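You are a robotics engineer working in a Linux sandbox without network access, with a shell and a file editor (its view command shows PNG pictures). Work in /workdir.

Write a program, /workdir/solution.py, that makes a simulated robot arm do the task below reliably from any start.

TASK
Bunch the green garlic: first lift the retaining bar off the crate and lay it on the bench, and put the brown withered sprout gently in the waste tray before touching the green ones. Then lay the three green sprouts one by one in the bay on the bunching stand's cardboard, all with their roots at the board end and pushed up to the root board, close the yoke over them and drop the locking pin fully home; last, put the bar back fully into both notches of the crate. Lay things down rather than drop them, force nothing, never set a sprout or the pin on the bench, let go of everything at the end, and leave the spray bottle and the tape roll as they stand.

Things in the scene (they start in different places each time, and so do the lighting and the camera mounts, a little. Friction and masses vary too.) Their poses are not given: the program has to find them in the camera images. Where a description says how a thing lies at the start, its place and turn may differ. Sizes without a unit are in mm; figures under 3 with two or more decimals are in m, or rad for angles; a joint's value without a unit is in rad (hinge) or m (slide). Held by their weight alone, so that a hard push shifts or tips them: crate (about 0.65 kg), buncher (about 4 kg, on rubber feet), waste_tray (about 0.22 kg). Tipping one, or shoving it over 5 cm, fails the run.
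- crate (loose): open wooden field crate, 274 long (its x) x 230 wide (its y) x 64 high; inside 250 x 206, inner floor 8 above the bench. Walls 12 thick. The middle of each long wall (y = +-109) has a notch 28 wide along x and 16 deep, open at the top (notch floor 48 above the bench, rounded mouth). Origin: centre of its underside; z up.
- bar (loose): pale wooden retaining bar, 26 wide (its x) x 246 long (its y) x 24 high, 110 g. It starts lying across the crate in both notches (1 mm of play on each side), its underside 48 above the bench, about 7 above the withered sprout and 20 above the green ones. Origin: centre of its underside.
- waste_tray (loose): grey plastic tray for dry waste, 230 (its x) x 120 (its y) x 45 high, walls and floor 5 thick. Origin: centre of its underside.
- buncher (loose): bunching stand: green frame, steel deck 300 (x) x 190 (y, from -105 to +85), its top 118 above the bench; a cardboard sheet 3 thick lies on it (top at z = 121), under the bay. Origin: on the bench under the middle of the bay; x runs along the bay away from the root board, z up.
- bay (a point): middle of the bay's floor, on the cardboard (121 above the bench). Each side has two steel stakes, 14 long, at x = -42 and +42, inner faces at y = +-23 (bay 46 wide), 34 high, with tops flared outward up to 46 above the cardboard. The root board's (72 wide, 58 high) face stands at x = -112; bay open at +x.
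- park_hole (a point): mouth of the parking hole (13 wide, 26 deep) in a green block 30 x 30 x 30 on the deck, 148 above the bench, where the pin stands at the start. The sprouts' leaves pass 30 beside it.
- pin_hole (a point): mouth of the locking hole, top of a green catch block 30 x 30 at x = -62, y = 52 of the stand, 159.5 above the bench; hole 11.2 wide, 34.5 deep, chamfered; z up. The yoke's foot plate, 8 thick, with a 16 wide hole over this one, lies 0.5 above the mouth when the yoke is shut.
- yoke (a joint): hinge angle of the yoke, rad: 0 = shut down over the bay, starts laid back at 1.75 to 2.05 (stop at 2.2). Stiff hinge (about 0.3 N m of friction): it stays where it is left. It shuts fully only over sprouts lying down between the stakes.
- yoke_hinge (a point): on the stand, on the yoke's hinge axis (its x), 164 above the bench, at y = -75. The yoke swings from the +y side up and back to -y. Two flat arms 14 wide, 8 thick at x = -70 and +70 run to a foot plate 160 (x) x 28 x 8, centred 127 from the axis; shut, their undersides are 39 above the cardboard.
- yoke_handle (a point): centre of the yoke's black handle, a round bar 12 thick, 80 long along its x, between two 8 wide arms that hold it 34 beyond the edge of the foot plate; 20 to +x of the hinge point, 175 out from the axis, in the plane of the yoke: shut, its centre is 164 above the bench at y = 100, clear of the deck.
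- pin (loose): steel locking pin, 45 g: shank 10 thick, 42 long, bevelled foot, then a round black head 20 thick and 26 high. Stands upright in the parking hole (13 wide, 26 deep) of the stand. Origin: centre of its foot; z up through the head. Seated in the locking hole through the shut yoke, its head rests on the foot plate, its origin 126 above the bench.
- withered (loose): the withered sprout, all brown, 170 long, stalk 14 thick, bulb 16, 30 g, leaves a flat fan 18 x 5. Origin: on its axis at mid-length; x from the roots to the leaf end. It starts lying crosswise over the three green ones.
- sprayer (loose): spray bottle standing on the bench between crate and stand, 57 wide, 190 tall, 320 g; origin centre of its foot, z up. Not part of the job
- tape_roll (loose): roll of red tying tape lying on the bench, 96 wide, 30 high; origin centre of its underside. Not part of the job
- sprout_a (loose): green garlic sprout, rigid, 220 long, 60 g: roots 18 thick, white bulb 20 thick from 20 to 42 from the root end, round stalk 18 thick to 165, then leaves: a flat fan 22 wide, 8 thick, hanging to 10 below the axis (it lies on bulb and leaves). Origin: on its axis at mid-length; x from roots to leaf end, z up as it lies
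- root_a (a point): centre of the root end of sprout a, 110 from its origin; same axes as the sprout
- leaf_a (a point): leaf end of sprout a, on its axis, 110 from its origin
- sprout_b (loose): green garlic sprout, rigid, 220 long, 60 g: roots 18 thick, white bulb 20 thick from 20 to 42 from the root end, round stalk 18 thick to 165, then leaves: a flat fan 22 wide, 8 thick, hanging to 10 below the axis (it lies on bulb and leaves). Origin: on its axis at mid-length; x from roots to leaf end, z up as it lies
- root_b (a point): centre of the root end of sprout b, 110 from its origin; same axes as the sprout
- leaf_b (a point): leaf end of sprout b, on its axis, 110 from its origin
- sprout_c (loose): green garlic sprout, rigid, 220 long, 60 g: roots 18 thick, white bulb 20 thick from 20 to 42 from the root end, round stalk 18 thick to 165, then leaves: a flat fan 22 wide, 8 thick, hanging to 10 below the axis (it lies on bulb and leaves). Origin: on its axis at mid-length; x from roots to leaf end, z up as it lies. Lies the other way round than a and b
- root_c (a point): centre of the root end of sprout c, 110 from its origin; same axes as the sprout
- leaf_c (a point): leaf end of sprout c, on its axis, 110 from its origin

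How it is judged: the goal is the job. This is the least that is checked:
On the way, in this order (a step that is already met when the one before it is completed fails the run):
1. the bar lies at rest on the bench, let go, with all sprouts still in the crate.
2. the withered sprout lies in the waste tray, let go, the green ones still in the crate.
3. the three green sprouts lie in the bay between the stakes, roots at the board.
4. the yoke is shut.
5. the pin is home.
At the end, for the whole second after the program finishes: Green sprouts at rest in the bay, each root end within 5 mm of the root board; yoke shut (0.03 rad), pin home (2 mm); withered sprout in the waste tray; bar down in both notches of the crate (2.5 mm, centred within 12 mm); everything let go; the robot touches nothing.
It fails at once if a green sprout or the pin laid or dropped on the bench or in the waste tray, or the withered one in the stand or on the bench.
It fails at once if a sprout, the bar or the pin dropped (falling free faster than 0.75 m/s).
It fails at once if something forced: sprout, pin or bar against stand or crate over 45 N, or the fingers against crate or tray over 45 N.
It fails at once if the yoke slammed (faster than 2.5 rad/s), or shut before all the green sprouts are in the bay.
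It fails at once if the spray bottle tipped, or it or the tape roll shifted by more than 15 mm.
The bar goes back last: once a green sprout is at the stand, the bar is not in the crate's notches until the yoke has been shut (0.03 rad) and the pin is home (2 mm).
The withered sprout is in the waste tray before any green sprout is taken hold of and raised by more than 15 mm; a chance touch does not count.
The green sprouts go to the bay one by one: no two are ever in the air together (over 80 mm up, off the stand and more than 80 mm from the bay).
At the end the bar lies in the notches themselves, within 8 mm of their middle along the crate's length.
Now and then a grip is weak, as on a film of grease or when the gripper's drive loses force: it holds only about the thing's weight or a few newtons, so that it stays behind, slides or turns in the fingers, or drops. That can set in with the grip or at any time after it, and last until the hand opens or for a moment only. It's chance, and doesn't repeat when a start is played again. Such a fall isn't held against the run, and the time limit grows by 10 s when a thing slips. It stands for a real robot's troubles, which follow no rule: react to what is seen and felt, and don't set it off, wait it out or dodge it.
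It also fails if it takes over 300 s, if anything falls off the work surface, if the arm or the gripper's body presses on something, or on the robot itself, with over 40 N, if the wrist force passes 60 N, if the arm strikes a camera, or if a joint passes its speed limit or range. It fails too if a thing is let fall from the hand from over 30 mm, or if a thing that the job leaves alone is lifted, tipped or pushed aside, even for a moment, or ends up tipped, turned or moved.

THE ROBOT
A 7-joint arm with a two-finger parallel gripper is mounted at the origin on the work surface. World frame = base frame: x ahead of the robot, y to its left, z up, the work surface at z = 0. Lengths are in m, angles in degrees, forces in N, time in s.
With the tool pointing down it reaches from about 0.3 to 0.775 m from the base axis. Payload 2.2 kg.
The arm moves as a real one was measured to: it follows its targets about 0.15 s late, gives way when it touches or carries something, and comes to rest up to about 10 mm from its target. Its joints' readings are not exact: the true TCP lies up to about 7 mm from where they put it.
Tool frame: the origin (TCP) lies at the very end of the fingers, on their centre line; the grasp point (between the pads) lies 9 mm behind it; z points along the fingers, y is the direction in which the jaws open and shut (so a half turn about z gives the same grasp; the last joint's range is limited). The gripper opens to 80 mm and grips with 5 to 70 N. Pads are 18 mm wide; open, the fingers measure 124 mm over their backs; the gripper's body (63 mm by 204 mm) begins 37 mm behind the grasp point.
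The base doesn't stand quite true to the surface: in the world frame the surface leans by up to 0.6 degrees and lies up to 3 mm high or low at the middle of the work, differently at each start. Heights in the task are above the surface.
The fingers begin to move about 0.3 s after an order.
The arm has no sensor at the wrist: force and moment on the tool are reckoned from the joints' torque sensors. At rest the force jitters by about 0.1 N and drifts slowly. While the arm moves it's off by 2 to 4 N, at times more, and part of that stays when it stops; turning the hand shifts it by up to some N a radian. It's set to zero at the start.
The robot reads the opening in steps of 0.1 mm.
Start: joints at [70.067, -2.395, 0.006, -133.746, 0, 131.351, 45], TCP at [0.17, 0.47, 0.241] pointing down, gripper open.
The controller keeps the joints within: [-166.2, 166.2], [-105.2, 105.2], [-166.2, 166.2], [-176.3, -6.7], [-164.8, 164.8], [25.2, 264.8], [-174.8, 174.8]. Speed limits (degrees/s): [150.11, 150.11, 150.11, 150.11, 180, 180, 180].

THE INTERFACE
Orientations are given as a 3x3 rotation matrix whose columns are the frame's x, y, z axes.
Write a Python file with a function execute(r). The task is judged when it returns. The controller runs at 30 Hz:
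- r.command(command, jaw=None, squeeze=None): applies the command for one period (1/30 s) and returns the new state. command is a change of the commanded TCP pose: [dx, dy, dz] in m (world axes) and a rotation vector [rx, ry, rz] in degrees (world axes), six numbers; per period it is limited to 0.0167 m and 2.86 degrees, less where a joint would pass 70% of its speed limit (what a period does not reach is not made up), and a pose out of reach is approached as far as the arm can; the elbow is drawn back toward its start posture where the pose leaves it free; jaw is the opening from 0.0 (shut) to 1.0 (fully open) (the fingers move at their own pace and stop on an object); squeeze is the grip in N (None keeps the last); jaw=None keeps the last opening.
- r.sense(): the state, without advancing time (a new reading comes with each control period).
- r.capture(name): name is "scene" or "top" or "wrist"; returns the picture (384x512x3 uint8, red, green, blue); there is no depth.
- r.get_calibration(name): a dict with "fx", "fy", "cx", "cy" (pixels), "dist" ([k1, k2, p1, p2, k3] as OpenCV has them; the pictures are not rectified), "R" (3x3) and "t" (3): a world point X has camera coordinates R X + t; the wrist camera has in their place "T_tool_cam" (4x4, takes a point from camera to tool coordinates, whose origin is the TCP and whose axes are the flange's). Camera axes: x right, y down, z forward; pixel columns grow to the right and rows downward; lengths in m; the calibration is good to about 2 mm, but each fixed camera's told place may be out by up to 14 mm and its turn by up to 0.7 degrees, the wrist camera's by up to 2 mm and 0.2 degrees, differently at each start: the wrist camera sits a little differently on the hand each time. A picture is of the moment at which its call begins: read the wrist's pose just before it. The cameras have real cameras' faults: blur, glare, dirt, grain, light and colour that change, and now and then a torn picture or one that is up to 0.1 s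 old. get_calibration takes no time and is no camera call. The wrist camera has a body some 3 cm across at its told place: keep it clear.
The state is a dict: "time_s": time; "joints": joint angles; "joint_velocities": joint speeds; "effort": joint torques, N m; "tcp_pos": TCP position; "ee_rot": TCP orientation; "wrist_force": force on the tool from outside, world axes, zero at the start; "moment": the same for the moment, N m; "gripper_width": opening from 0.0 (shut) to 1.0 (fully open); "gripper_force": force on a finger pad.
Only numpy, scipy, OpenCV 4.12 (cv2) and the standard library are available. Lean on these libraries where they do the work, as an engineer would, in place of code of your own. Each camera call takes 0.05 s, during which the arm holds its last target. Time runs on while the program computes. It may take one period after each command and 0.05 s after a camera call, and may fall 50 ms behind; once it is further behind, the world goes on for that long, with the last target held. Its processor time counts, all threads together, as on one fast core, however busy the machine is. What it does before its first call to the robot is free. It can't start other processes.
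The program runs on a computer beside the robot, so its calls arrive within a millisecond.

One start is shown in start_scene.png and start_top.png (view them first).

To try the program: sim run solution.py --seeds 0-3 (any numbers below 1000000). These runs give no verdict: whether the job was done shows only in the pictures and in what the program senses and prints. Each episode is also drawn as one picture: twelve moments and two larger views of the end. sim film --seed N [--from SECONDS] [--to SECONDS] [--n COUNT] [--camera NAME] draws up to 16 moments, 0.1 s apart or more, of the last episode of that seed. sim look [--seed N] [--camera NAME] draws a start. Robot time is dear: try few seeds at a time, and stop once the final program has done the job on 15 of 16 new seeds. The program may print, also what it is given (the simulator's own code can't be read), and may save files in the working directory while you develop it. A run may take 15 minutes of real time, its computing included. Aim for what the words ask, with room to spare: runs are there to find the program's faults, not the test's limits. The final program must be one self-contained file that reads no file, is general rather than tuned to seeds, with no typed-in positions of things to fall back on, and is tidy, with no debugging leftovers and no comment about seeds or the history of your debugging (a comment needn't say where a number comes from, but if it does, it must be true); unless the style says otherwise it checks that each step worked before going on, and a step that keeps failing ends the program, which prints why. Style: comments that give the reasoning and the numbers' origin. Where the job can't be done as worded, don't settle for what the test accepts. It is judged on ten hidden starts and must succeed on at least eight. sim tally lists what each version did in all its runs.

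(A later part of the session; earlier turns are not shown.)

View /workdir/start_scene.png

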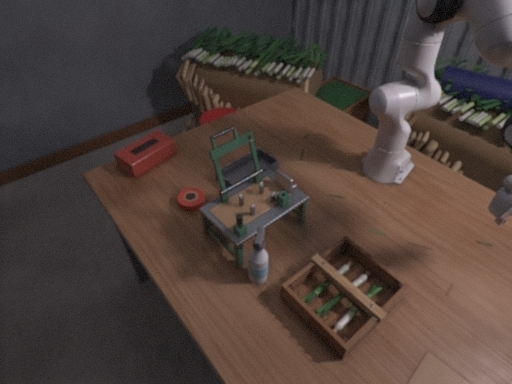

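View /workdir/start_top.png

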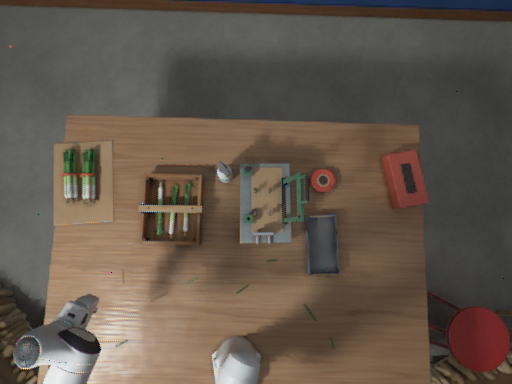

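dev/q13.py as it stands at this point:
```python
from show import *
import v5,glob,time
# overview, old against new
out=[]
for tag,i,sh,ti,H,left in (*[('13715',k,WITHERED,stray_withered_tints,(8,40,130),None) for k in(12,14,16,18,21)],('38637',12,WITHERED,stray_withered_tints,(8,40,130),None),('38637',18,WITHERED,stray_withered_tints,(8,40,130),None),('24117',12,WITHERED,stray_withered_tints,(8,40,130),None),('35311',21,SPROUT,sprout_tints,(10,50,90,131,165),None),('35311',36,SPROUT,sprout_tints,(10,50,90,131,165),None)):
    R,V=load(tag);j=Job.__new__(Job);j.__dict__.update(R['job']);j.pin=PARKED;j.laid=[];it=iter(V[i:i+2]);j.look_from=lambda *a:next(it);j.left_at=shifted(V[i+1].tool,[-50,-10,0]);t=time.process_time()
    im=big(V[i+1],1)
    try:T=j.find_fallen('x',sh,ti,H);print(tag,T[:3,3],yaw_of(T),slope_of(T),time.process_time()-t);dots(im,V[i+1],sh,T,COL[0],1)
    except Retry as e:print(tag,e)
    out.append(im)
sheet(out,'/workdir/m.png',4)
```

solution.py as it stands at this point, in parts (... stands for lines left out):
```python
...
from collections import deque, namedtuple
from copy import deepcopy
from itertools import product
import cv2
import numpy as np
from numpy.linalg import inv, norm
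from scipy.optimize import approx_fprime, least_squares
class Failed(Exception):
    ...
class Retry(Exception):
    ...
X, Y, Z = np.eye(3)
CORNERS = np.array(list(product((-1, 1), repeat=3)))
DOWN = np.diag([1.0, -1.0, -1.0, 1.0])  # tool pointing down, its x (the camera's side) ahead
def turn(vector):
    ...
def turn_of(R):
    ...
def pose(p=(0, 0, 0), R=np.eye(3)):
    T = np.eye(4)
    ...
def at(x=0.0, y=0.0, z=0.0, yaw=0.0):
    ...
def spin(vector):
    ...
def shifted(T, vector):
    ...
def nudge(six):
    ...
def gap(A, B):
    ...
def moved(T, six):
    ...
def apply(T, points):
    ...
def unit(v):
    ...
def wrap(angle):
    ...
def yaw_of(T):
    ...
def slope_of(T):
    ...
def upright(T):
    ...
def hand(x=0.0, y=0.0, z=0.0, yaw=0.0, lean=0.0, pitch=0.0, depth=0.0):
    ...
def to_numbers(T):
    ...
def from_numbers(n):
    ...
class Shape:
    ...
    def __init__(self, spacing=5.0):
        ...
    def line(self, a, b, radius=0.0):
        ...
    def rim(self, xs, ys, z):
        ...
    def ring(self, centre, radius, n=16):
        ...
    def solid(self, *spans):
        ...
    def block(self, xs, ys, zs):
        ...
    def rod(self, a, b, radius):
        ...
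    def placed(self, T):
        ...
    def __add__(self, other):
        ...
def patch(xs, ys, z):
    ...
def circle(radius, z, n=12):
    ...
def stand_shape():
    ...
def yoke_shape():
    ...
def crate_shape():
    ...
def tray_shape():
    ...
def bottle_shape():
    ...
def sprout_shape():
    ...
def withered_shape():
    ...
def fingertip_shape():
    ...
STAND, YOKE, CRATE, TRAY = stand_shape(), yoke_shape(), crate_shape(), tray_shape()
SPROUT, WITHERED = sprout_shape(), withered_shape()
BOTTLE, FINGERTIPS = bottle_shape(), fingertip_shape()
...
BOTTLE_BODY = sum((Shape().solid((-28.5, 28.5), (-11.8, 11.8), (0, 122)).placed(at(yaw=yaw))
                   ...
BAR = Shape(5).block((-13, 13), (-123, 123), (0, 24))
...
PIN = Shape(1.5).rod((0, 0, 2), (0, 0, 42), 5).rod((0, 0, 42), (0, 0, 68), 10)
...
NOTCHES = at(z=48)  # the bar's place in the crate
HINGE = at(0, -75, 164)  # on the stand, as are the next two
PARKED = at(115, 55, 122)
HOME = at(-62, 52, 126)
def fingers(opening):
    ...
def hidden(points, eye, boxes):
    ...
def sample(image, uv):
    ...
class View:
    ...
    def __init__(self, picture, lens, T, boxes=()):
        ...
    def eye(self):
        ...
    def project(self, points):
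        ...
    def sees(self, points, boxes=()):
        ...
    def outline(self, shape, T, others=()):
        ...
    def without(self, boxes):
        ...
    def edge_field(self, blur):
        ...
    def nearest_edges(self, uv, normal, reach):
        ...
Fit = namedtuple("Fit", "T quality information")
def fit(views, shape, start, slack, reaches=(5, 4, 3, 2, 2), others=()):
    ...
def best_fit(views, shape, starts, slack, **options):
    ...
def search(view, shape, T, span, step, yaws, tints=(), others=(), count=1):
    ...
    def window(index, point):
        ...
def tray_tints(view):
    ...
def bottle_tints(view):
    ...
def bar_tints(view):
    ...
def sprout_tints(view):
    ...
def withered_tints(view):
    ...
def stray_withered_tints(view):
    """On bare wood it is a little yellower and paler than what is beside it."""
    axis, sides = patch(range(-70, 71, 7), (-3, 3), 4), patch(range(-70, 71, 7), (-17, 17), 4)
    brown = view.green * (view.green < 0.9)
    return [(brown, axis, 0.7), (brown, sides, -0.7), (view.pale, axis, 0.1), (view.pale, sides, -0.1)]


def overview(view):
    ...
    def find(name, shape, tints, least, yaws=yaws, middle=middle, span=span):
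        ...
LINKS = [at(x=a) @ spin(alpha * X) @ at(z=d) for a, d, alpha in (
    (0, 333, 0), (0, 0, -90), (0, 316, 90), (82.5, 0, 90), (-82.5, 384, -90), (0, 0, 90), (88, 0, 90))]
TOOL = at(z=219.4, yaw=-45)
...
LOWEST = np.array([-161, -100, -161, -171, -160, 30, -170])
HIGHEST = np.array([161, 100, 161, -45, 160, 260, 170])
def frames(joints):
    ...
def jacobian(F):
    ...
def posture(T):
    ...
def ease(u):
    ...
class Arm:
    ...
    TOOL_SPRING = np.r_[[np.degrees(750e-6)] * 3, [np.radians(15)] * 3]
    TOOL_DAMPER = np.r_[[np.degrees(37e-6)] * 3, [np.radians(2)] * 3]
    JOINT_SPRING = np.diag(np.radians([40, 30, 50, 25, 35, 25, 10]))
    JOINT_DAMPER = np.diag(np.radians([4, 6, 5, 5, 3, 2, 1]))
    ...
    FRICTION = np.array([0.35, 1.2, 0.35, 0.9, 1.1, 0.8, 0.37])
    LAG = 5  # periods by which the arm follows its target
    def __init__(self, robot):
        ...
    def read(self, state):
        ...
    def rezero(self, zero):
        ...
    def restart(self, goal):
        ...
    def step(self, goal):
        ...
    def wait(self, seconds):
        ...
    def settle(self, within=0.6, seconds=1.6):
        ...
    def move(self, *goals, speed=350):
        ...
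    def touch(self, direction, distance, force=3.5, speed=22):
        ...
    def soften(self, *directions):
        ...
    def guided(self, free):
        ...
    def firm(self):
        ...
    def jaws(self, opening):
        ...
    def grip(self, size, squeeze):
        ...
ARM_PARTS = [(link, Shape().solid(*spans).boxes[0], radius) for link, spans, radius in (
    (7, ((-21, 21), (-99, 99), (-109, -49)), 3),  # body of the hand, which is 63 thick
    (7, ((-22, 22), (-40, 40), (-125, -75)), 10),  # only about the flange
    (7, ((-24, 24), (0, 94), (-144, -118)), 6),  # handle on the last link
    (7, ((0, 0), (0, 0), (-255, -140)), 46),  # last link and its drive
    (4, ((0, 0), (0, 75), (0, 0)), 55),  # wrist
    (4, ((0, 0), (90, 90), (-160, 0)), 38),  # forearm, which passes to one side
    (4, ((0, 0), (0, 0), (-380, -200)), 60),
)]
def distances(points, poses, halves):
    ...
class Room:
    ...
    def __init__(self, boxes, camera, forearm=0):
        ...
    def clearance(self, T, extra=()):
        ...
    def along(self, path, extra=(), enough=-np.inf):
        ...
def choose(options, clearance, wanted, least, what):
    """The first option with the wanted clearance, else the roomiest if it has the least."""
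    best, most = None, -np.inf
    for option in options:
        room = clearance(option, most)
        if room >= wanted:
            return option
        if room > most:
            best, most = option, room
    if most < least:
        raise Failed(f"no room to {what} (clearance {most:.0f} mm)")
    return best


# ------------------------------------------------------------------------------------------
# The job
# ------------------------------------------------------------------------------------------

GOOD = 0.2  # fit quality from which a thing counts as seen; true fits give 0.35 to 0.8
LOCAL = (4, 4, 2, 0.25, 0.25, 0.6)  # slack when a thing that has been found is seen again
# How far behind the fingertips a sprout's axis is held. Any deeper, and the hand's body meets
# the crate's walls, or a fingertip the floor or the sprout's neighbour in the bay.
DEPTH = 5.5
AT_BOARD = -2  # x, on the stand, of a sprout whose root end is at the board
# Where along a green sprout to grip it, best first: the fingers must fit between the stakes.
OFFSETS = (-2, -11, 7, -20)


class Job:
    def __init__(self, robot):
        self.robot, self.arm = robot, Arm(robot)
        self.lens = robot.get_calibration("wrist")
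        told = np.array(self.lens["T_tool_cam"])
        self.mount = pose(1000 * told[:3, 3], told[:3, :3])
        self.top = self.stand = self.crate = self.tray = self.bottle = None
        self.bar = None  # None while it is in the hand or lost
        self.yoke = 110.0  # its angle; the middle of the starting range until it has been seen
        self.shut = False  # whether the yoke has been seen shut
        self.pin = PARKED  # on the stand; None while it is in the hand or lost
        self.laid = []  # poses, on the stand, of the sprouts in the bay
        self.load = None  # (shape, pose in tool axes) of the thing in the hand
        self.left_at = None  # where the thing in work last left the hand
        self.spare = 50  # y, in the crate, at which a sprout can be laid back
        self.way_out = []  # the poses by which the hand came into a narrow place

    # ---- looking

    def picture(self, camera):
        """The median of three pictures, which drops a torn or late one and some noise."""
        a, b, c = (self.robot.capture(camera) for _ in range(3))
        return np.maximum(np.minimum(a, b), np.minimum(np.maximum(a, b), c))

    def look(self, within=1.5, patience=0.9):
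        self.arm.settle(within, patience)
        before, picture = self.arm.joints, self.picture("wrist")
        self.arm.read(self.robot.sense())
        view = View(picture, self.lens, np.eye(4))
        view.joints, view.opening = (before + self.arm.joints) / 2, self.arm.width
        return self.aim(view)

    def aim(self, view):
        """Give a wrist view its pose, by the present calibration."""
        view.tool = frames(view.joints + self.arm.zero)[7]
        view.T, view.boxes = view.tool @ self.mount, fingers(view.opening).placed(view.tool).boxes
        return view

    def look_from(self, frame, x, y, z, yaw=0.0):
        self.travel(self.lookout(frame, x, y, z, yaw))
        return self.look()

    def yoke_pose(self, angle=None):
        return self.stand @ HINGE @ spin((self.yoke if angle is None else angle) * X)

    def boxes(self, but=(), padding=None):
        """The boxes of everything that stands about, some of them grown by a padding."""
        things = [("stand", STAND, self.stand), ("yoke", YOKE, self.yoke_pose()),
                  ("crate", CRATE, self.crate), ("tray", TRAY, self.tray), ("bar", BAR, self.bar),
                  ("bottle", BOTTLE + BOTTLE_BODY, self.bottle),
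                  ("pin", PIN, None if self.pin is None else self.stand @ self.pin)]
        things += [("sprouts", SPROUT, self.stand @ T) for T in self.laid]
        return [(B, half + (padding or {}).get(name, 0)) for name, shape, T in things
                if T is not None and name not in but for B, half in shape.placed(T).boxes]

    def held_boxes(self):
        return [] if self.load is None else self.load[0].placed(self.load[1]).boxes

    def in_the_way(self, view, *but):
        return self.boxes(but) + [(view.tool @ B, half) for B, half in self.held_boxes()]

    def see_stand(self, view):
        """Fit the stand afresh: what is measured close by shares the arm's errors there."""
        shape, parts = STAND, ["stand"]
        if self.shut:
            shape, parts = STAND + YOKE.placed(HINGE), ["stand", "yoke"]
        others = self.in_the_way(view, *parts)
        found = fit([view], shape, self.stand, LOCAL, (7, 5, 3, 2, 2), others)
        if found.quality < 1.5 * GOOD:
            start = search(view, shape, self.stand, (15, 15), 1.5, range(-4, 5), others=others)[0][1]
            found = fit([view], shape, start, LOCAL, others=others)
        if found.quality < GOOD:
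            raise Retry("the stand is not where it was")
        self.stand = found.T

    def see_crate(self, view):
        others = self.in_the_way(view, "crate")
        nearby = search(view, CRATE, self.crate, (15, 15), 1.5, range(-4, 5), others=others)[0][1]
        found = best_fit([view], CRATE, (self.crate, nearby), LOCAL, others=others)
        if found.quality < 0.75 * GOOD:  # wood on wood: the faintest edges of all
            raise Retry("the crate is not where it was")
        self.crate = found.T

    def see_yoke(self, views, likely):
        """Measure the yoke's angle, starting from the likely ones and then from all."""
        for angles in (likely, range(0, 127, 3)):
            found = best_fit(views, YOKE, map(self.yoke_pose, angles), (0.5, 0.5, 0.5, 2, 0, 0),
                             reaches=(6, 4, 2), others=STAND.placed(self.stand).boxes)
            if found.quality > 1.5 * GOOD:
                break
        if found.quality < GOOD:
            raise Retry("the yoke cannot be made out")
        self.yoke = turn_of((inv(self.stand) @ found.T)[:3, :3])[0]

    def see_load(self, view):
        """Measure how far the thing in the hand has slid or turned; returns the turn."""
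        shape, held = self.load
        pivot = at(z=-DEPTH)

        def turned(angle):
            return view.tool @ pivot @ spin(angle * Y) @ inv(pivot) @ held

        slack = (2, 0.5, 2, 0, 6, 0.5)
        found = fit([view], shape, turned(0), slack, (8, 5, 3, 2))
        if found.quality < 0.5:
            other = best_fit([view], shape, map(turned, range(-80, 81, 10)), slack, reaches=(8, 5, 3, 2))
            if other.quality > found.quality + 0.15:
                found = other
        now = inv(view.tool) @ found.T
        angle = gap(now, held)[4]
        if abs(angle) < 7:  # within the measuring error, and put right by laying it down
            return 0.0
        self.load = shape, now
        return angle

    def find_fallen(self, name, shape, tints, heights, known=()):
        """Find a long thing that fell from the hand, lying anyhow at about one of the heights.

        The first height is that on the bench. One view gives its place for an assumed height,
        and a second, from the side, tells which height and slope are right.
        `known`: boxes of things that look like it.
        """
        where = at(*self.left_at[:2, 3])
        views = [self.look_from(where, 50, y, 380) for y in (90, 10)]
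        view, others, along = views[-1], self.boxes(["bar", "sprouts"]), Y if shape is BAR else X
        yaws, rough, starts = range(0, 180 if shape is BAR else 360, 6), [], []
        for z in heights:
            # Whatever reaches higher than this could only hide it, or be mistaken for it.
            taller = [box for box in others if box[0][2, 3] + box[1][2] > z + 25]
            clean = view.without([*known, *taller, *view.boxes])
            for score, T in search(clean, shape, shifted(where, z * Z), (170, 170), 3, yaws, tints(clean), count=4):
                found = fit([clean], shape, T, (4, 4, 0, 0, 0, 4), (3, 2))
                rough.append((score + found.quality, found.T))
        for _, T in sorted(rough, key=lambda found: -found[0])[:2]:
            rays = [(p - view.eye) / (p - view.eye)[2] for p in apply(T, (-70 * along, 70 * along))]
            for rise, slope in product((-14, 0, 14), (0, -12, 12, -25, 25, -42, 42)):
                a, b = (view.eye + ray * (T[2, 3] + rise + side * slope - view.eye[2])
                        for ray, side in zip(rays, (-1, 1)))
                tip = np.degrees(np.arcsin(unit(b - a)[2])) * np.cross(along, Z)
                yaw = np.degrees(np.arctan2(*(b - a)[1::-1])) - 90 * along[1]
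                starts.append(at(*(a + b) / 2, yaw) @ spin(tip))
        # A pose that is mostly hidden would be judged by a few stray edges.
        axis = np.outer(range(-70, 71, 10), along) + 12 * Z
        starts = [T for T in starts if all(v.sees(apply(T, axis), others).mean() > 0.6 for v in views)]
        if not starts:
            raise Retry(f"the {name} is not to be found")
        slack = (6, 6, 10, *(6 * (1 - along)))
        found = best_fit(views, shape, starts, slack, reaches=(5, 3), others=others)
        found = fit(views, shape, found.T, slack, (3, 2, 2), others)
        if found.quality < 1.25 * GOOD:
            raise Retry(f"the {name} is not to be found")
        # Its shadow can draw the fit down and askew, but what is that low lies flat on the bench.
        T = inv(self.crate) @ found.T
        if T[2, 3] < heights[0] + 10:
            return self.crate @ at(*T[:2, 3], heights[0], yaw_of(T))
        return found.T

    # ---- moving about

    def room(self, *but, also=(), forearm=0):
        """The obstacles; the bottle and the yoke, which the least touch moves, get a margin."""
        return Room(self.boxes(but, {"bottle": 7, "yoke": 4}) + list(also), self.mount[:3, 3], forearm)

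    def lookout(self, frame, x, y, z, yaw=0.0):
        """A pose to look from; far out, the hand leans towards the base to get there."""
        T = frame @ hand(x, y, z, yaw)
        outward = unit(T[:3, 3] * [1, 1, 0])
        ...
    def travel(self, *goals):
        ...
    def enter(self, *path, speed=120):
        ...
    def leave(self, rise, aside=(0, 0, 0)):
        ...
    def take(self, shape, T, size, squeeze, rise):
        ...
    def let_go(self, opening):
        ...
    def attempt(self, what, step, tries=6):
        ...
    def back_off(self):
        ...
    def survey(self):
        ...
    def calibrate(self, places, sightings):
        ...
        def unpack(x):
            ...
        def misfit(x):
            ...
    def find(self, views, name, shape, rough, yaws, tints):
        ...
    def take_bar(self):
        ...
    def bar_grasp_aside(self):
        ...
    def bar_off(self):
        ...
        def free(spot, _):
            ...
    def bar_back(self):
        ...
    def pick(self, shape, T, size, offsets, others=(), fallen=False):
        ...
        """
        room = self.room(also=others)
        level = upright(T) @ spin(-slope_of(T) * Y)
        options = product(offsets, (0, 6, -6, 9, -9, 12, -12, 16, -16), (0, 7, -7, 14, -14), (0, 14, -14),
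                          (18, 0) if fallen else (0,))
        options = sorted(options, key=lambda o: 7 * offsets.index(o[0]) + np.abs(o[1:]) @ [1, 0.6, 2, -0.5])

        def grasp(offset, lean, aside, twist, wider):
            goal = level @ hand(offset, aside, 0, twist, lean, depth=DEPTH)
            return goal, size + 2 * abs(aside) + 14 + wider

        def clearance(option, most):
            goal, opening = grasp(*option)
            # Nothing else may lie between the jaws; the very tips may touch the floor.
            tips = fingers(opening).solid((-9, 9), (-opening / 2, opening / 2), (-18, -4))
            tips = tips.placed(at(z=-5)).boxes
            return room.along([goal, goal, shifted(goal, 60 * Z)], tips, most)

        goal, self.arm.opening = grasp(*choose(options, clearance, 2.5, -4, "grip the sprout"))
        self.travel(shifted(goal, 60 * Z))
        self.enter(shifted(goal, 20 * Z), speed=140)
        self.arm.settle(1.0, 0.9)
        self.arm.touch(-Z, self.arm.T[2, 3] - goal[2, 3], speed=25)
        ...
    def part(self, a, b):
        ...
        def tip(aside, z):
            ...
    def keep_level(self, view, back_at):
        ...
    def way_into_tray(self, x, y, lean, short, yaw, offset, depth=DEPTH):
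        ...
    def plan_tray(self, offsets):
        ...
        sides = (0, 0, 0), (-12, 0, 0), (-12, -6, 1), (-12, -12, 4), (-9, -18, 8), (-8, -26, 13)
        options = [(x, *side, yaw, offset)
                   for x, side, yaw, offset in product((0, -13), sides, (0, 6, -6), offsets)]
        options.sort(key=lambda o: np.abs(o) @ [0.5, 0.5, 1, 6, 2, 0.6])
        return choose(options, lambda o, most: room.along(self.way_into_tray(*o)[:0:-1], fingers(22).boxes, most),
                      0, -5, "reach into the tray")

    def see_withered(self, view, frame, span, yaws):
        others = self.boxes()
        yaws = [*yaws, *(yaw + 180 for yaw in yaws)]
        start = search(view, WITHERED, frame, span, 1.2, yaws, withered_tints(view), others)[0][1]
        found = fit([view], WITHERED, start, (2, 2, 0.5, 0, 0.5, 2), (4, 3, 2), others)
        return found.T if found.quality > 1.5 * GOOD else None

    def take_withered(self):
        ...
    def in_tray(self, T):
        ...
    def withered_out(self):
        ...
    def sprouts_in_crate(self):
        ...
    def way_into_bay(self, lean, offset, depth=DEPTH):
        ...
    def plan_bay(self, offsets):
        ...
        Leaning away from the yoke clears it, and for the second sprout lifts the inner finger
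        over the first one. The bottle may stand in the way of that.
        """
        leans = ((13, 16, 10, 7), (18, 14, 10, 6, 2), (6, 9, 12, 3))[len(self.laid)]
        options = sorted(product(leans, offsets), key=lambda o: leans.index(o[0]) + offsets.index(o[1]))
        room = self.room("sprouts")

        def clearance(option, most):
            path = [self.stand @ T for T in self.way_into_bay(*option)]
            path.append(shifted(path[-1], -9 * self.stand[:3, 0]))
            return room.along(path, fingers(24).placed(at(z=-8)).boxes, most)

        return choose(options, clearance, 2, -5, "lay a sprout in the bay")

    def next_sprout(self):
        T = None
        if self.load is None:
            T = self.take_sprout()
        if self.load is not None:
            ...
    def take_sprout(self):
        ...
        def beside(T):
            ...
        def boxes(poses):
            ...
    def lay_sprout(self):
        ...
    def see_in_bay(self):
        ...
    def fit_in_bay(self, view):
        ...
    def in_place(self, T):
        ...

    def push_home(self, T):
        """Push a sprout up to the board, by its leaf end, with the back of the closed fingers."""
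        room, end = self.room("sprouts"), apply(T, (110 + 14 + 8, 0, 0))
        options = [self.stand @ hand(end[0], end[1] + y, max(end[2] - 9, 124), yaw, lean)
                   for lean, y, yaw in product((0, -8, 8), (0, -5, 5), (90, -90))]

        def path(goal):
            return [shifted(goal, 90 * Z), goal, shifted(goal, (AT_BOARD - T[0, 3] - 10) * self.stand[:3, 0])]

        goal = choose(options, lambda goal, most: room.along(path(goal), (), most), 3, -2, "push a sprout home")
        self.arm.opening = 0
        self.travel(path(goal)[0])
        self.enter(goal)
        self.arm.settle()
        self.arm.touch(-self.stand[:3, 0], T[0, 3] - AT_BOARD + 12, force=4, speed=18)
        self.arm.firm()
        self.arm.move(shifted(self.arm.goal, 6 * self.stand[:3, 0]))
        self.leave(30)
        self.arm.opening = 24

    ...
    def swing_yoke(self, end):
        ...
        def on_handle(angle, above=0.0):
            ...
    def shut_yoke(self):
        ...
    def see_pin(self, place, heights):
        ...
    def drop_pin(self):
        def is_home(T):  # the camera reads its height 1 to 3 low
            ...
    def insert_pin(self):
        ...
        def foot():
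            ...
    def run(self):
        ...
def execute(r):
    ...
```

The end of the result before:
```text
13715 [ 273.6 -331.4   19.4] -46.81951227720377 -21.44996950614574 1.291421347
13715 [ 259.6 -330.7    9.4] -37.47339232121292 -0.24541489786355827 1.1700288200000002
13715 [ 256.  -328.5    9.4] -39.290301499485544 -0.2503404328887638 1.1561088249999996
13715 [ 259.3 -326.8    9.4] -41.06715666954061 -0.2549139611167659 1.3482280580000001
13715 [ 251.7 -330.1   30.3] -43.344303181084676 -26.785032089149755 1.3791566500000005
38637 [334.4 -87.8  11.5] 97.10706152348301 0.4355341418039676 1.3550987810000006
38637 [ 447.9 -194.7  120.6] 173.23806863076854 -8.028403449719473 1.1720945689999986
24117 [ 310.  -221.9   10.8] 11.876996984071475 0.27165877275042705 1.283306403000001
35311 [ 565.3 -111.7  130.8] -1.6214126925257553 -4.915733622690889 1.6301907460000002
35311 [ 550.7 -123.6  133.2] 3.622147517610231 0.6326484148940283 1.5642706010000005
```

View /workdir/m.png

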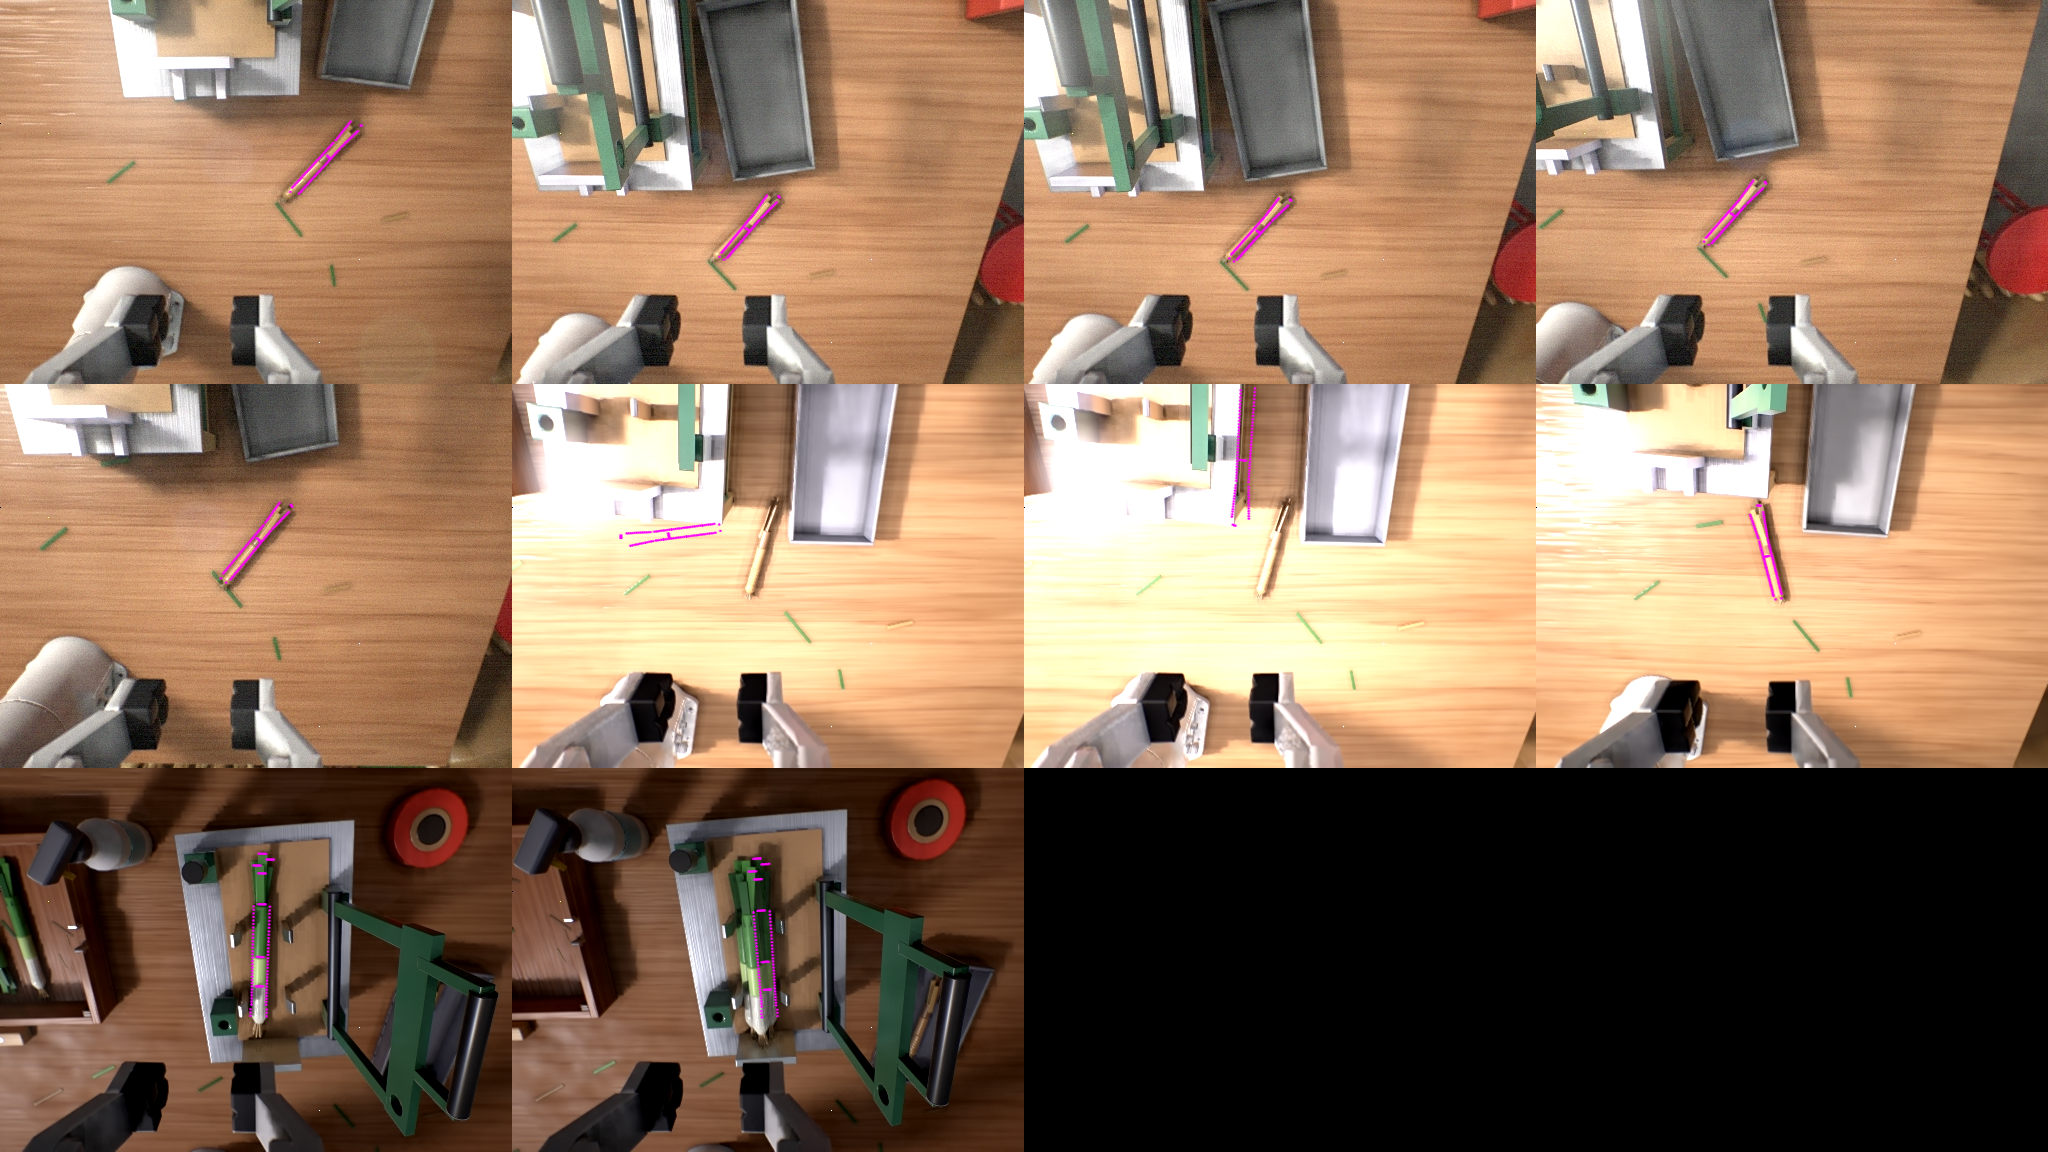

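```bash
cd /workdir && cat > dev/e18.py <<'E'
exec(open('dev/ed.py').read())
between("    def find_fallen","    # ---- moving about",'''    def find_fallen(self, name, shape, tints, heights, known=()):
        """Find a long thing that fell from the hand, lying anyhow at about one of the heights.

        The first height is that on the bench. One view gives its place for an assumed height,
        and a second, from the side, tells which height and slope are right.
        known: boxes of things that look like it.
        """
        where = at(*self.left_at[:2, 3], self.crate[2, 3])
        views = [self.look_from(where, 50, y, 380) for y in (90, 10)]
        view, others, along = views[-1], self.boxes(["bar", "sprouts"]), Y if shape is BAR else X
        yaws, rough = range(0, 180 if shape is BAR else 360, 6), []
        for z in heights:
            # Whatever reaches higher than this could only hide it, or be mistaken for it.
            taller = [box for box in others if box[0][2, 3] + box[1][2] > z + 25]
            clean = view.without([*known, *taller, *view.boxes])
            for score, T in search(clean, shape, where @ at(z=z), (170, 170), 3, yaws, tints(clean),
                                   count=4):
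                found = fit([clean], shape, T, (4, 4, 0, 0, 0, 4), (3, 2))
                rough.append((score + found.quality, found.T))

        def moved_to(T, z, rise):
            """The pose that looks like T in the view, at height z and with one end `rise` higher."""
            a, b = (view.eye + (p - view.eye) * (z + dz - view.eye[2]) / (p - view.eye)[2]
                    for p, dz in zip(apply(T, (-70 * along, 70 * along)), (-rise, rise)))
            tip = np.degrees(np.arcsin(unit(b - a)[2])) * np.cross(along, Z)
            return at(*(a + b) / 2, np.degrees(np.arctan2(*(b - a)[1::-1])) - 90 * along[1]) @ spin(tip)

        # It lies flat on the bench or rests on something. A pose that is mostly hidden is left
        # out, as it would be judged by a few stray edges.
        axis, bench = np.outer(range(-80, 81, 10), along), where[2, 3] + heights[0]
        supports = [np.array(column) for column in zip(*others, *known)]
        starts = []
        for _, T in sorted(rough, key=lambda found: -found[0])[:2]:
            raised = [moved_to(T, T[2, 3] + dz, rise)
                      for dz, rise in product((-14, 0, 14), (0, -12, 12, -25, 25, -42, 42))]
            starts += [moved_to(T, bench, 0)]
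            starts += [R for R in raised if distances(apply(R, axis), *supports).min() < 18]
        starts = [T for T in starts
                  if all(v.sees(apply(T, axis + 12 * Z), others).mean() > 0.6 for v in views)]
        slack = (6, 6, 10, *(6 * (1 - along)))
        found = best_fit(views, shape, starts, slack, reaches=(5, 3, 2), others=others) if starts else None
        if found is None or found.quality < 1.25 * GOOD:
            raise Retry(f"the {name} is not to be found")
        # Its shadow can draw the fit down and askew, but what is that low lies flat.
        return moved_to(found.T, bench, 0) if found.T[2, 3] < bench + 6 else found.T

''')
rep("    brown = view.green * (view.green < 0.9)\n","    brown = view.green * (view.green < 0.9)  # what is truly green fills the scale\n")
save()
E
python3 dev/e18.py; cd dev; python3 q13.py; cd ..; awk 'length>100{print length": "FNR": "$0}' solution.py | sort -rn | head -90; python3 -m pyflakes solution.py; python3 -m black --version
```

```text
13715 [ 264.2 -326.8   12. ] -40.413108523059925 0.0 0.9422033320000003
13715 [ 269.  -331.4   12. ] -42.798265065871604 0.0 0.9449973230000004
13715 [ 269.4 -333.1   12. ] -41.574843093571374 0.0 0.973097214
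13715 [ 262.9 -326.9   12. ] -42.63031119449181 -2.4178900527291154e-14 0.9590845779999997
13715 [ 239.  -325.2   12. ] -38.31763311733132 0.0 0.9693573330000005
38637 [ 398.3 -377.5   42.5] -0.5989047085926497 1.8430194172992969 1.356796482
38637 [ 448.6 -194.8  120.5] 175.051864458123 5.728749192287169 1.3106286239999996
24117 [ 313.4 -222.7    7.9] 12.087059476678379 0.0 1.0686515299999986
35311 [ 564.3 -111.3  132.5] -0.6624354847450871 0.560222714581843 1.975686607
35311 [ 550.6 -123.7  132.8] 3.664960379166717 0.8001574087916413 1.9366662639999994
115: 1805:         found = best_fit([view], PIN, [view.tool @ at(z=z) @ held for z in (0, 5, 10)], (0.5, 0.5, 2, 0.3, 1.5, 0))
114: 1466:         return choose(options, lambda o, most: room.along(self.way_into_tray(*o)[:0:-1], fingers(22).boxes, most),
113: 1232:         self.bottle = self.find(views, "bottle", BOTTLE, self.stand @ bottle, range(-180, 180, 10), bottle_tints)
112: 1694:         goal = choose(options, lambda goal, most: room.along(path(goal), (), most), 3, -2, "push a sprout home")
110: 1692:             return [shifted(goal, 90 * Z), goal, shifted(goal, (AT_BOARD - T[0, 3] - 10) * self.stand[:3, 0])]
109: 1623:         self.pick(SPROUT, T, 18, sorted(OFFSETS, key=lambda offset: abs(offset - best)), boxes(rest), fallen)
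108: 1375:         options = sorted(options, key=lambda o: 7 * offsets.index(o[0]) + np.abs(o[1:]) @ [1, 0.6, 2, -0.5])
107: 882:         corners = (CORNERS * halves[:, None]) @ poses[:, :3, :3].transpose(0, 2, 1) + poses[:, None, :3, 3]
107: 1084:         found = best_fit(views, shape, starts, slack, reaches=(5, 3, 2), others=others) if starts else None
106: 1373:         options = product(offsets, (0, 6, -6, 9, -9, 12, -12, 16, -16), (0, 7, -7, 14, -14), (0, 14, -14),
105: 731:         self.read(self.robot.command([*change[:3] / 1000, *change[3:]], self.opening / 80, self.squeeze))
105: 1639:             way += [self.stand @ hand(bottle[0] - 160, bottle[1] + y, 235, lean=lean) for y in (30, -50)]
105: 1219:                 start = search(view, shape, upright(places[k]), (45, 45), 3, np.arange(-6, 7, 1.5))[0][1]
105: 1034:             other = best_fit([view], shape, map(turned, range(-80, 81, 10)), slack, reaches=(8, 5, 3, 2))
104: 722:         self.trim += servoed @ (calm * error * ([0.16] * 3 + [0.08] * 3) + give @ (0.13 * stuck * push))
104: 1569:         options = sorted(product(leans, offsets), key=lambda o: leans.index(o[0]) + offsets.index(o[1]))
104: 1327:         found = fit([view], BAR, self.bar, (3, 4, 1, 0.3, 0.1, 1), (7, 5, 3, 2, 2), self.boxes(["bar"]))
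104: 1299:         return choose(options, lambda T, _: room.clearance(T, fingers(46).boxes), 3, -2, "grip the bar")
104: 1169:         """Run a step until it has worked. Steps look for their thing anew, or go on with it in hand."""
104: 1069:             return at(*(a + b) / 2, np.degrees(np.arctan2(*(b - a)[1::-1])) - 90 * along[1]) @ spin(tip)
103: 870:             wires.append(apply(B, np.roll(np.c_[along, 0 * along + a, 0 * along + b], axis, 1) * half))
103: 604:     (0, 333, 0), (0, 0, -90), (0, 316, 90), (82.5, 0, 90), (-82.5, 384, -90), (0, 0, 90), (88, 0, 90))]
103: 563:     return [(brown, axis, 0.7), (brown, sides, -0.7), (view.pale, axis, 0.1), (view.pale, sides, -0.1)]
103: 1791:             self.take(PIN, self.stand @ pin, 20, 35, rise=183 - pin[2, 3])  # its foot 15 over the yoke
103: 1398:         """Two sprouts have rolled together: rock one fingertip down between them and push one away."""
103: 1358:         if self.bar is None or found is not fits[0] or np.abs(ends[:, 0]).max() > 4 or abs(centre) > 8:
103: 1351:             lying = self.crate @ at(z=48 + (near + far) / 2) @ spin(np.degrees((far - near) / 218) * X)
103: 1094:         return Room(self.boxes(but, {"bottle": 7, "yoke": 4}) + list(also), self.mount[:3, 3], forearm)
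102: 1598:         """Pick up the next sprout; if it has fallen right into its place, return its pose instead."""
102: 1533:         """The sprouts that lie on the crate's floor, outer ones first (the middle one needs room)."""
102: 1352:             start = search(view, BAR, lying, (12, 25), 1, range(-5, 6), bar_tints(view), others)[0][1]
102: 1238:         weights = [np.linalg.cholesky(inv(inv(s[3] + 1e-3 * np.eye(6)) + floor)).T for s in sightings]
101: 998:             start = search(view, shape, self.stand, (15, 15), 1.5, range(-4, 5), others=others)[0][1]
101: 885:         by_corners = distances(corners.reshape(-1, 3), self.poses, self.halves) - np.repeat(radii, 8)
101: 864:         self.parts = [(link, box, radius + forearm * (link == 4)) for link, box, radius in ARM_PARTS]
101: 1708:         """Hold the handle lightly, so that it can turn in the fingers, and walk it round its arc."""
101: 1621:             T = self.find_fallen("green sprout", SPROUT, sprout_tints, (10, 50, 90, 131, 165), known)
101: 1280:         start = search(view, BAR, expected, (10, 14), 1, range(-3, 4), bar_tints(view), others)[0][1]
101: 1263:             starts.append(search(view, shape, rough, (30, 30), 2.5, yaws, tints(view), others)[0][1])
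101: 1065:             """The pose that looks like T in the view, at height z and with one end `rise` higher."""
python3.13: No module named black
```

```bash
cd /workdir && cat > dev/e19.py <<'E'
exec(open('dev/ed.py').read())
rep("where = at(*self.left_at[:2, 3], self.crate[2, 3])","where = upright(self.left_at)\n        where = at(*where[:2, 3], min(self.crate[2, 3], self.stand[2, 3]))") if 0 else None
rep("where = at(*self.left_at[:2, 3], self.crate[2, 3])","where = at(*self.left_at[:2, 3], min(self.crate[2, 3], self.stand[2, 3]))")
rep("        found = best_fit([view], PIN, [view.tool @ at(z=z) @ held for z in (0, 5, 10)], (0.5, 0.5, 2, 0.3, 1.5, 0))","        starts = [view.tool @ at(z=z) @ held for z in (0, 5, 10)]\n        found = best_fit([view], PIN, starts, (0.5, 0.5, 2, 0.3, 1.5, 0))")
between("        return choose(options, lambda o, most: room.along(self.way_into_tray","    def see_withered",'''
        def clearance(option, most):
            return room.along(self.way_into_tray(*option)[:0:-1], fingers(22).boxes, most)

        return choose(options, clearance, 0, -5, "reach into the tray")

''')
rep('''        self.bottle = self.find(views, "bottle", BOTTLE, self.stand @ bottle, range(-180, 180, 10), bottle_tints)''','''        self.bottle = self.find(views, "bottle", BOTTLE, self.stand @ bottle, range(-180, 180, 10),
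                                bottle_tints)''')
between("        def path(goal):","        self.arm.opening = 0",'''        def path(goal):
            pushed = shifted(goal, (AT_BOARD - T[0, 3] - 10) * self.stand[:3, 0])
            return [shifted(goal, 90 * Z), goal, pushed]

        goal = choose(options, lambda goal, most: room.along(path(goal), (), most), 3, -2,
                      "push a sprout home")
''')
rep("        self.pick(SPROUT, T, 18, sorted(OFFSETS, key=lambda offset: abs(offset - best)), boxes(rest), fallen)","        offsets = sorted(OFFSETS, key=lambda offset: abs(offset - best))\n        self.pick(SPROUT, T, 18, offsets, boxes(rest), fallen)")
between("        options = product(offsets, (0, 6, -6, 9","        def grasp(",'''        leans, asides = (0, 6, -6, 9, -9, 12, -12, 16, -16), (0, 7, -7, 14, -14)
        options = list(product(offsets, leans, asides, (0, 14, -14), (18, 0) if fallen else (0,)))
        options.sort(key=lambda o: 7 * offsets.index(o[0]) + np.abs(o[1:]) @ [1, 0.6, 2, -0.5])

''')
rep("        corners = (CORNERS * halves[:, None]) @ poses[:, :3, :3].transpose(0, 2, 1) + poses[:, None, :3, 3]","        corners = (CORNERS * halves[:, None]) @ poses[:, :3, :3].transpose(0, 2, 1)\n        corners += poses[:, None, :3, 3]")
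between("        found = best_fit(views, shape, starts, slack, reaches=(5, 3, 2)","        # Its shadow",'''        fits = [fit(views, shape, T, slack, (5, 3, 2), others) for T in starts]
        found = max(fits, key=lambda f: f.quality, default=None)
        if found is None or found.quality < 1.25 * GOOD:
            raise Retry(f"the {name} is not to be found")
''')
rep("        self.read(self.robot.command([*change[:3] / 1000, *change[3:]], self.opening / 80, self.squeeze))","        command = [*change[:3] / 1000, *change[3:]]\n        self.read(self.robot.command(command, self.opening / 80, self.squeeze))")
rep("            way += [self.stand @ hand(bottle[0] - 160, bottle[1] + y, 235, lean=lean) for y in (30, -50)]","            way += [self.stand @ hand(bottle[0] - 160, bottle[1] + y, 235, lean=lean)\n                    for y in (30, -50)]")
rep("                start = search(view, shape, upright(places[k]), (45, 45), 3, np.arange(-6, 7, 1.5))[0][1]","                yaws = np.arange(-6, 7, 1.5)\n                start = search(view, shape, upright(places[k]), (45, 45), 3, yaws)[0][1]")
rep("            other = best_fit([view], shape, map(turned, range(-80, 81, 10)), slack, reaches=(8, 5, 3, 2))","            starts = map(turned, range(-80, 81, 10))\n            other = best_fit([view], shape, starts, slack, reaches=(8, 5, 3, 2))")
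rep("        self.trim += servoed @ (calm * error * ([0.16] * 3 + [0.08] * 3) + give @ (0.13 * stuck * push))","        self.trim += servoed @ (calm * error * ([0.16] * 3 + [0.08] * 3)\n                                + give @ (0.13 * stuck * push))")
rep("        options = sorted(product(leans, offsets), key=lambda o: leans.index(o[0]) + offsets.index(o[1]))","        options = list(product(leans, offsets))\n        options.sort(key=lambda o: leans.index(o[0]) + offsets.index(o[1]))")
rep('''        found = fit([view], BAR, self.bar, (3, 4, 1, 0.3, 0.1, 1), (7, 5, 3, 2, 2), self.boxes(["bar"]))''','''        others = self.boxes(["bar"])
        found = fit([view], BAR, self.bar, (3, 4, 1, 0.3, 0.1, 1), (7, 5, 3, 2, 2), others)''')
rep('''room.clearance(T, fingers(46).boxes), 3, -2, "grip the bar")''','''room.clearance(T, fingers(46).boxes), 3, -2,
                      "grip the bar")''')
rep("Run a step until it has worked. Steps look for their thing anew, or go on with it in hand.","Run a step until it has worked. It looks for its thing anew, unless it has it in hand.")
rep("            return at(*(a + b) / 2, np.degrees(np.arctan2(*(b - a)[1::-1])) - 90 * along[1]) @ spin(tip)","            yaw = np.degrees(np.arctan2(*(b - a)[1::-1])) - 90 * along[1]\n            return at(*(a + b) / 2, yaw) @ spin(tip)")
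rep("            wires.append(apply(B, np.roll(np.c_[along, 0 * along + a, 0 * along + b], axis, 1) * half))","            edge = np.roll(np.c_[along, 0 * along + a, 0 * along + b], axis, 1)\n            wires.append(apply(B, edge * half))")
rep("(82.5, 0, 90), (-82.5, 384, -90)","(82.5, 0, 90),\n    (-82.5, 384, -90)")
rep("(brown, sides, -0.7), (view.pale","(brown, sides, -0.7),\n            (view.pale")
rep("            self.take(PIN, self.stand @ pin, 20, 35, rise=183 - pin[2, 3])  # its foot 15 over the yoke","            self.take(PIN, self.stand @ pin, 20, 35, rise=183 - pin[2, 3])  # 15 over the yoke")
rep("Two sprouts have rolled together: rock one fingertip down between them and push one away.","Two sprouts have rolled together: rock a fingertip in between and push one away.")
rep('''        if self.bar is None or found is not fits[0] or np.abs(ends[:, 0]).max() > 4 or abs(centre) > 8:''','''        down = found is fits[0] and np.abs(ends[:, 0]).max() < 4
        if self.bar is None or not down or abs(centre) > 8:  # 12 is allowed''')
rep('''            lying = self.crate @ at(z=48 + (near + far) / 2) @ spin(np.degrees((far - near) / 218) * X)
            start = search(view, BAR, lying, (12, 25), 1, range(-5, 6), bar_tints(view), others)[0][1]''','''            T = self.crate @ at(z=48 + (near + far) / 2) @ spin(np.degrees((far - near) / 218) * X)
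            start = search(view, BAR, T, (12, 25), 1, range(-5, 6), bar_tints(view), others)[0][1]''')
rep('''        return Room(self.boxes(but, {"bottle": 7, "yoke": 4}) + list(also), self.mount[:3, 3], forearm)''','''        boxes = self.boxes(but, {"bottle": 7, "yoke": 4}) + list(also)
        return Room(boxes, self.mount[:3, 3], forearm)''')
rep("Pick up the next sprout; if it has fallen right into its place, return its pose instead.","Pick up the next sprout, or return its pose if it has fallen right into its place.")
rep("The sprouts that lie on the crate's floor, outer ones first (the middle one needs room).","The sprouts on the crate's floor, outer ones first (the middle one needs room).")
rep("+ floor)).T for s in sightings]","+ floor)).T\n                   for s in sightings]")
rep("            start = search(view, shape, self.stand, (15, 15), 1.5, range(-4, 5), others=others)[0][1]","            start = search(view, shape, self.stand, (15, 15), 1.5, range(-4, 5), (), others)[0][1]")
rep("        by_corners = distances(corners.reshape(-1, 3), self.poses, self.halves) - np.repeat(radii, 8)","        by_corners = distances(corners.reshape(-1, 3), self.poses, self.halves) - radii.repeat(8)")
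rep("[(link, box, radius + forearm * (link == 4)) for link, box, radius in ARM_PARTS]","[(link, box, r + forearm * (link == 4)) for link, box, r in ARM_PARTS]")
rep("Hold the handle lightly, so that it can turn in the fingers, and walk it round its arc.","Hold the handle lightly, so that it can turn in the fingers, and walk it round.")
rep('''            T = self.find_fallen("green sprout", SPROUT, sprout_tints, (10, 50, 90, 131, 165), known)''','''            heights = 10, 50, 90, 131, 165  # bench, crate's wall, leaning, cardboard, stakes
            T = self.find_fallen("green sprout", SPROUT, sprout_tints, heights, known)''')
rep("        start = search(view, BAR, expected, (10, 14), 1, range(-3, 4), bar_tints(view), others)[0][1]","        tints = bar_tints(view)\n        start = search(view, BAR, expected, (10, 14), 1, range(-3, 4), tints, others)[0][1]")
rep("            starts.append(search(view, shape, rough, (30, 30), 2.5, yaws, tints(view), others)[0][1])","            _, start = search(view, shape, rough, (30, 30), 2.5, yaws, tints(view), others)[0]\n            starts.append(start)")
rep("The pose that looks like T in the view, at height z and with one end `rise` higher.","The pose that looks like T in the view, at height z with one end `rise` higher.")
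save()
E
python3 dev/e19.py; awk 'length>100{print length": "FNR": "$0}' solution.py; python3 -m pyflakes solution.py; grep -n -E "#|\"\"\"" solution.py | sed -n '60,400p' | cut -c1-140 | grep -E "[0-9].*[0-9][^:]*$" | wc -l; sed -n '/^    def swing_yoke/,/^    def shut_yoke/p' solution.py; sim run solution.py --seeds 200-203
```

```text
53
    def swing_yoke(self, end):
        """Hold the handle lightly, so that it can turn in the fingers, and walk it round."""

        def on_handle(angle, above=0.0):
            handle = apply(HINGE @ spin(angle * X), (20, 175, 0))
            # The pitch brings the raised handle within reach. The lean keeps the hand's far
            # end well above the bottle once the yoke is down.
            pitch = -10 * min(angle / 90, 1)
            return self.stand @ at(z=above) @ hand(*handle, lean=-7, pitch=pitch, depth=depth)

        # Rolling on the pad that pushes it, the handle creeps to the fingertips, by up to 0.1 mm
        # per degree. So the longer the swing, the deeper it is taken.
        depth = 8 + 0.05 * abs(self.yoke - end)
        # 8 of air on each side of the handle; any wider, and a finger nears the foot plate.
        self.arm.opening = opening = 28
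        self.travel(on_handle(self.yoke, 45))
        expected = self.yoke
        self.see_yoke([self.look()], expected + np.arange(-12, 13, 3))
        if abs(self.yoke - expected) > 6:
            self.travel(on_handle(self.yoke, 45))
        self.arm.move(on_handle(self.yoke, 20), on_handle(self.yoke), speed=100)
        self.arm.settle(1.0, 1.0)
        self.arm.grip(12, 12)
        self.arm.firm()
        start, stop = self.yoke, max(end, min(self.yoke, 4))
        steps = int(abs(stop - start) / 28 * 30) + 15  # 42 degrees/s at most; 143 is a slam
        for k in range(1, steps + 1):
            self.yoke = start + (stop - start) * ease(k / steps)
            self.arm.guided(self.yoke_pose()[:3, 2])
            self.arm.step(on_handle(self.yoke))
            if norm(self.arm.force) > 20:
                self.arm.restart(self.arm.T)
                raise Retry("the yoke does not follow")
        self.arm.settle(2, 0.4)
        if end == 0:  # the last 4 degrees (12 mm) go by touch
            self.arm.touch(-Z, 26, force=5)
        self.yoke, held_at = end, self.arm.T
        self.arm.jaws(opening)
        # The arm springs aside as it lets go. A pad left leaning on the handle would drag the
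        # yoke up again, so the jaws are first centred on it.
        self.arm.firm()
        self.arm.move(held_at)
        self.arm.settle(1.5, 1.0)
        self.leave(35)

    def shut_yoke(self):
seed 200: ran (194.93 s, 9.42 s of it while the program computed)
  peaks (forces smoothed over 0.04 s; joint_speed as a share of its limit): {'wrist_N': 9.17, 'joint_speed': 0.48}
  printed:
     32.6 s  done: lay the bar on the bench (felt and seen)
     62.8 s  done: put the withered sprout in the tray (at +1, +2 mm from its middle)
     75.0 s  trouble, trying to lay the first green sprout in the bay: the grip went weak
     96.1 s  done: lay the first green sprout in the bay (root 0.4 mm from the board, -13 mm off the middle)
    117.1 s  done: lay the second green sprout in the bay (root 0.5 mm from the board, +12 mm off the middle)
    143.5 s  done: lay the third green sprout in the bay (root 0.9 mm from the board, +1 mm off the middle)
    158.0 s  done: shut the yoke (-0.3 degrees)
    174.0 s  done: put the pin home (felt at +0.1 mm, seen at -1.0 mm)
    192.9 s  done: put the bar back (+0.9 mm off centre)
seed 201: ran (182.69 s, 8.49 s of it while the program computed)
  peaks (forces smoothed over 0.04 s; joint_speed as a share of its limit): {'wrist_N': 9.26, 'joint_speed': 0.48}
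  printed:
     32.0 s  done: lay the bar on the bench (felt and seen)
     62.2 s  done: put the withered sprout in the tray (at +1, +0 mm from its middle)
     91.4 s  done: lay the first green sprout in the bay (root -0.2 mm from the board, -14 mm off the middle)
    111.0 s  done: lay the second green sprout in the bay (root 2.4 mm from the board, +8 mm off the middle)
    131.4 s  done: lay the third green sprout in the bay (root -0.6 mm from the board, -3 mm off the middle)
    145.5 s  done: shut the yoke (0.0 degrees)
    161.6 s  done: put the pin home (felt at +0.3 mm, seen at -2.2 mm)
    180.7 s  done: put the bar back (+0.1 mm off centre)
seed 202: ran (199.19 s, 8.81 s of it while the program computed)
  peaks (forces smoothed over 0.04 s; joint_speed as a share of its limit): {'wrist_N': 9.56, 'joint_speed': 0.5}
  printed:
     32.7 s  done: lay the bar on the bench (felt and seen)
     62.1 s  done: put the withered sprout in the tray (at +0, -1 mm from its middle)
     87.7 s  done: lay the first green sprout in the bay (root -0.3 mm from the board, -14 mm off the middle)
    108.7 s  done: lay the second green sprout in the bay (root -0.2 mm from the board, +10 mm off the middle)
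    119.6 s  trouble, trying to lay the third green sprout in the bay: it slipped out of the fingers
    148.8 s  done: lay the third green sprout in the bay (root 0.1 mm from the board, -2 mm off the middle)
    162.2 s  done: shut the yoke (-0.3 degrees)
    178.1 s  done: put the pin home (felt at +0.3 mm, seen at +1.2 mm)
    197.2 s  done: put the bar back (-0.7 mm off centre)
seed 203: ran (200.77 s, 9.84 s of it while the program computed)
  peaks (forces smoothed over 0.04 s; joint_speed as a share of its limit): {'wrist_N': 30.12, 'joint_speed': 0.56}
  printed:
     32.6 s  done: lay the bar on the bench (felt and seen)
     61.7 s  done: put the withered sprout in the tray (at +1, -12 mm from its middle)
     86.6 s  done: lay the first green sprout in the bay (root -0.4 mm from the board, -11 mm off the middle)
    106.9 s  done: lay the second green sprout in the bay (root -0.2 mm from the board, +13 mm off the middle)
    133.2 s  done: lay the third green sprout in the bay (root 0.2 mm from the board, -0 mm off the middle)
    147.6 s  done: shut the yoke (-0.1 degrees)
    164.0 s  done: put the pin home (felt at +0.3 mm, seen at -2.1 mm)
    175.0 s  trouble, trying to put the bar back: the grip went weak
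    198.7 s  done: put the bar back (-0.1 mm off centre)
seed 200 drawn, picture: /workdir/pics/film_35_200.png
seed 201 drawn, picture: /workdir/pics/film_35_201.png
seed 202 drawn, picture: /workdir/pics/film_35_202.png
seed 203 drawn, picture: /workdir/pics/film_35_203.png
4 run
```

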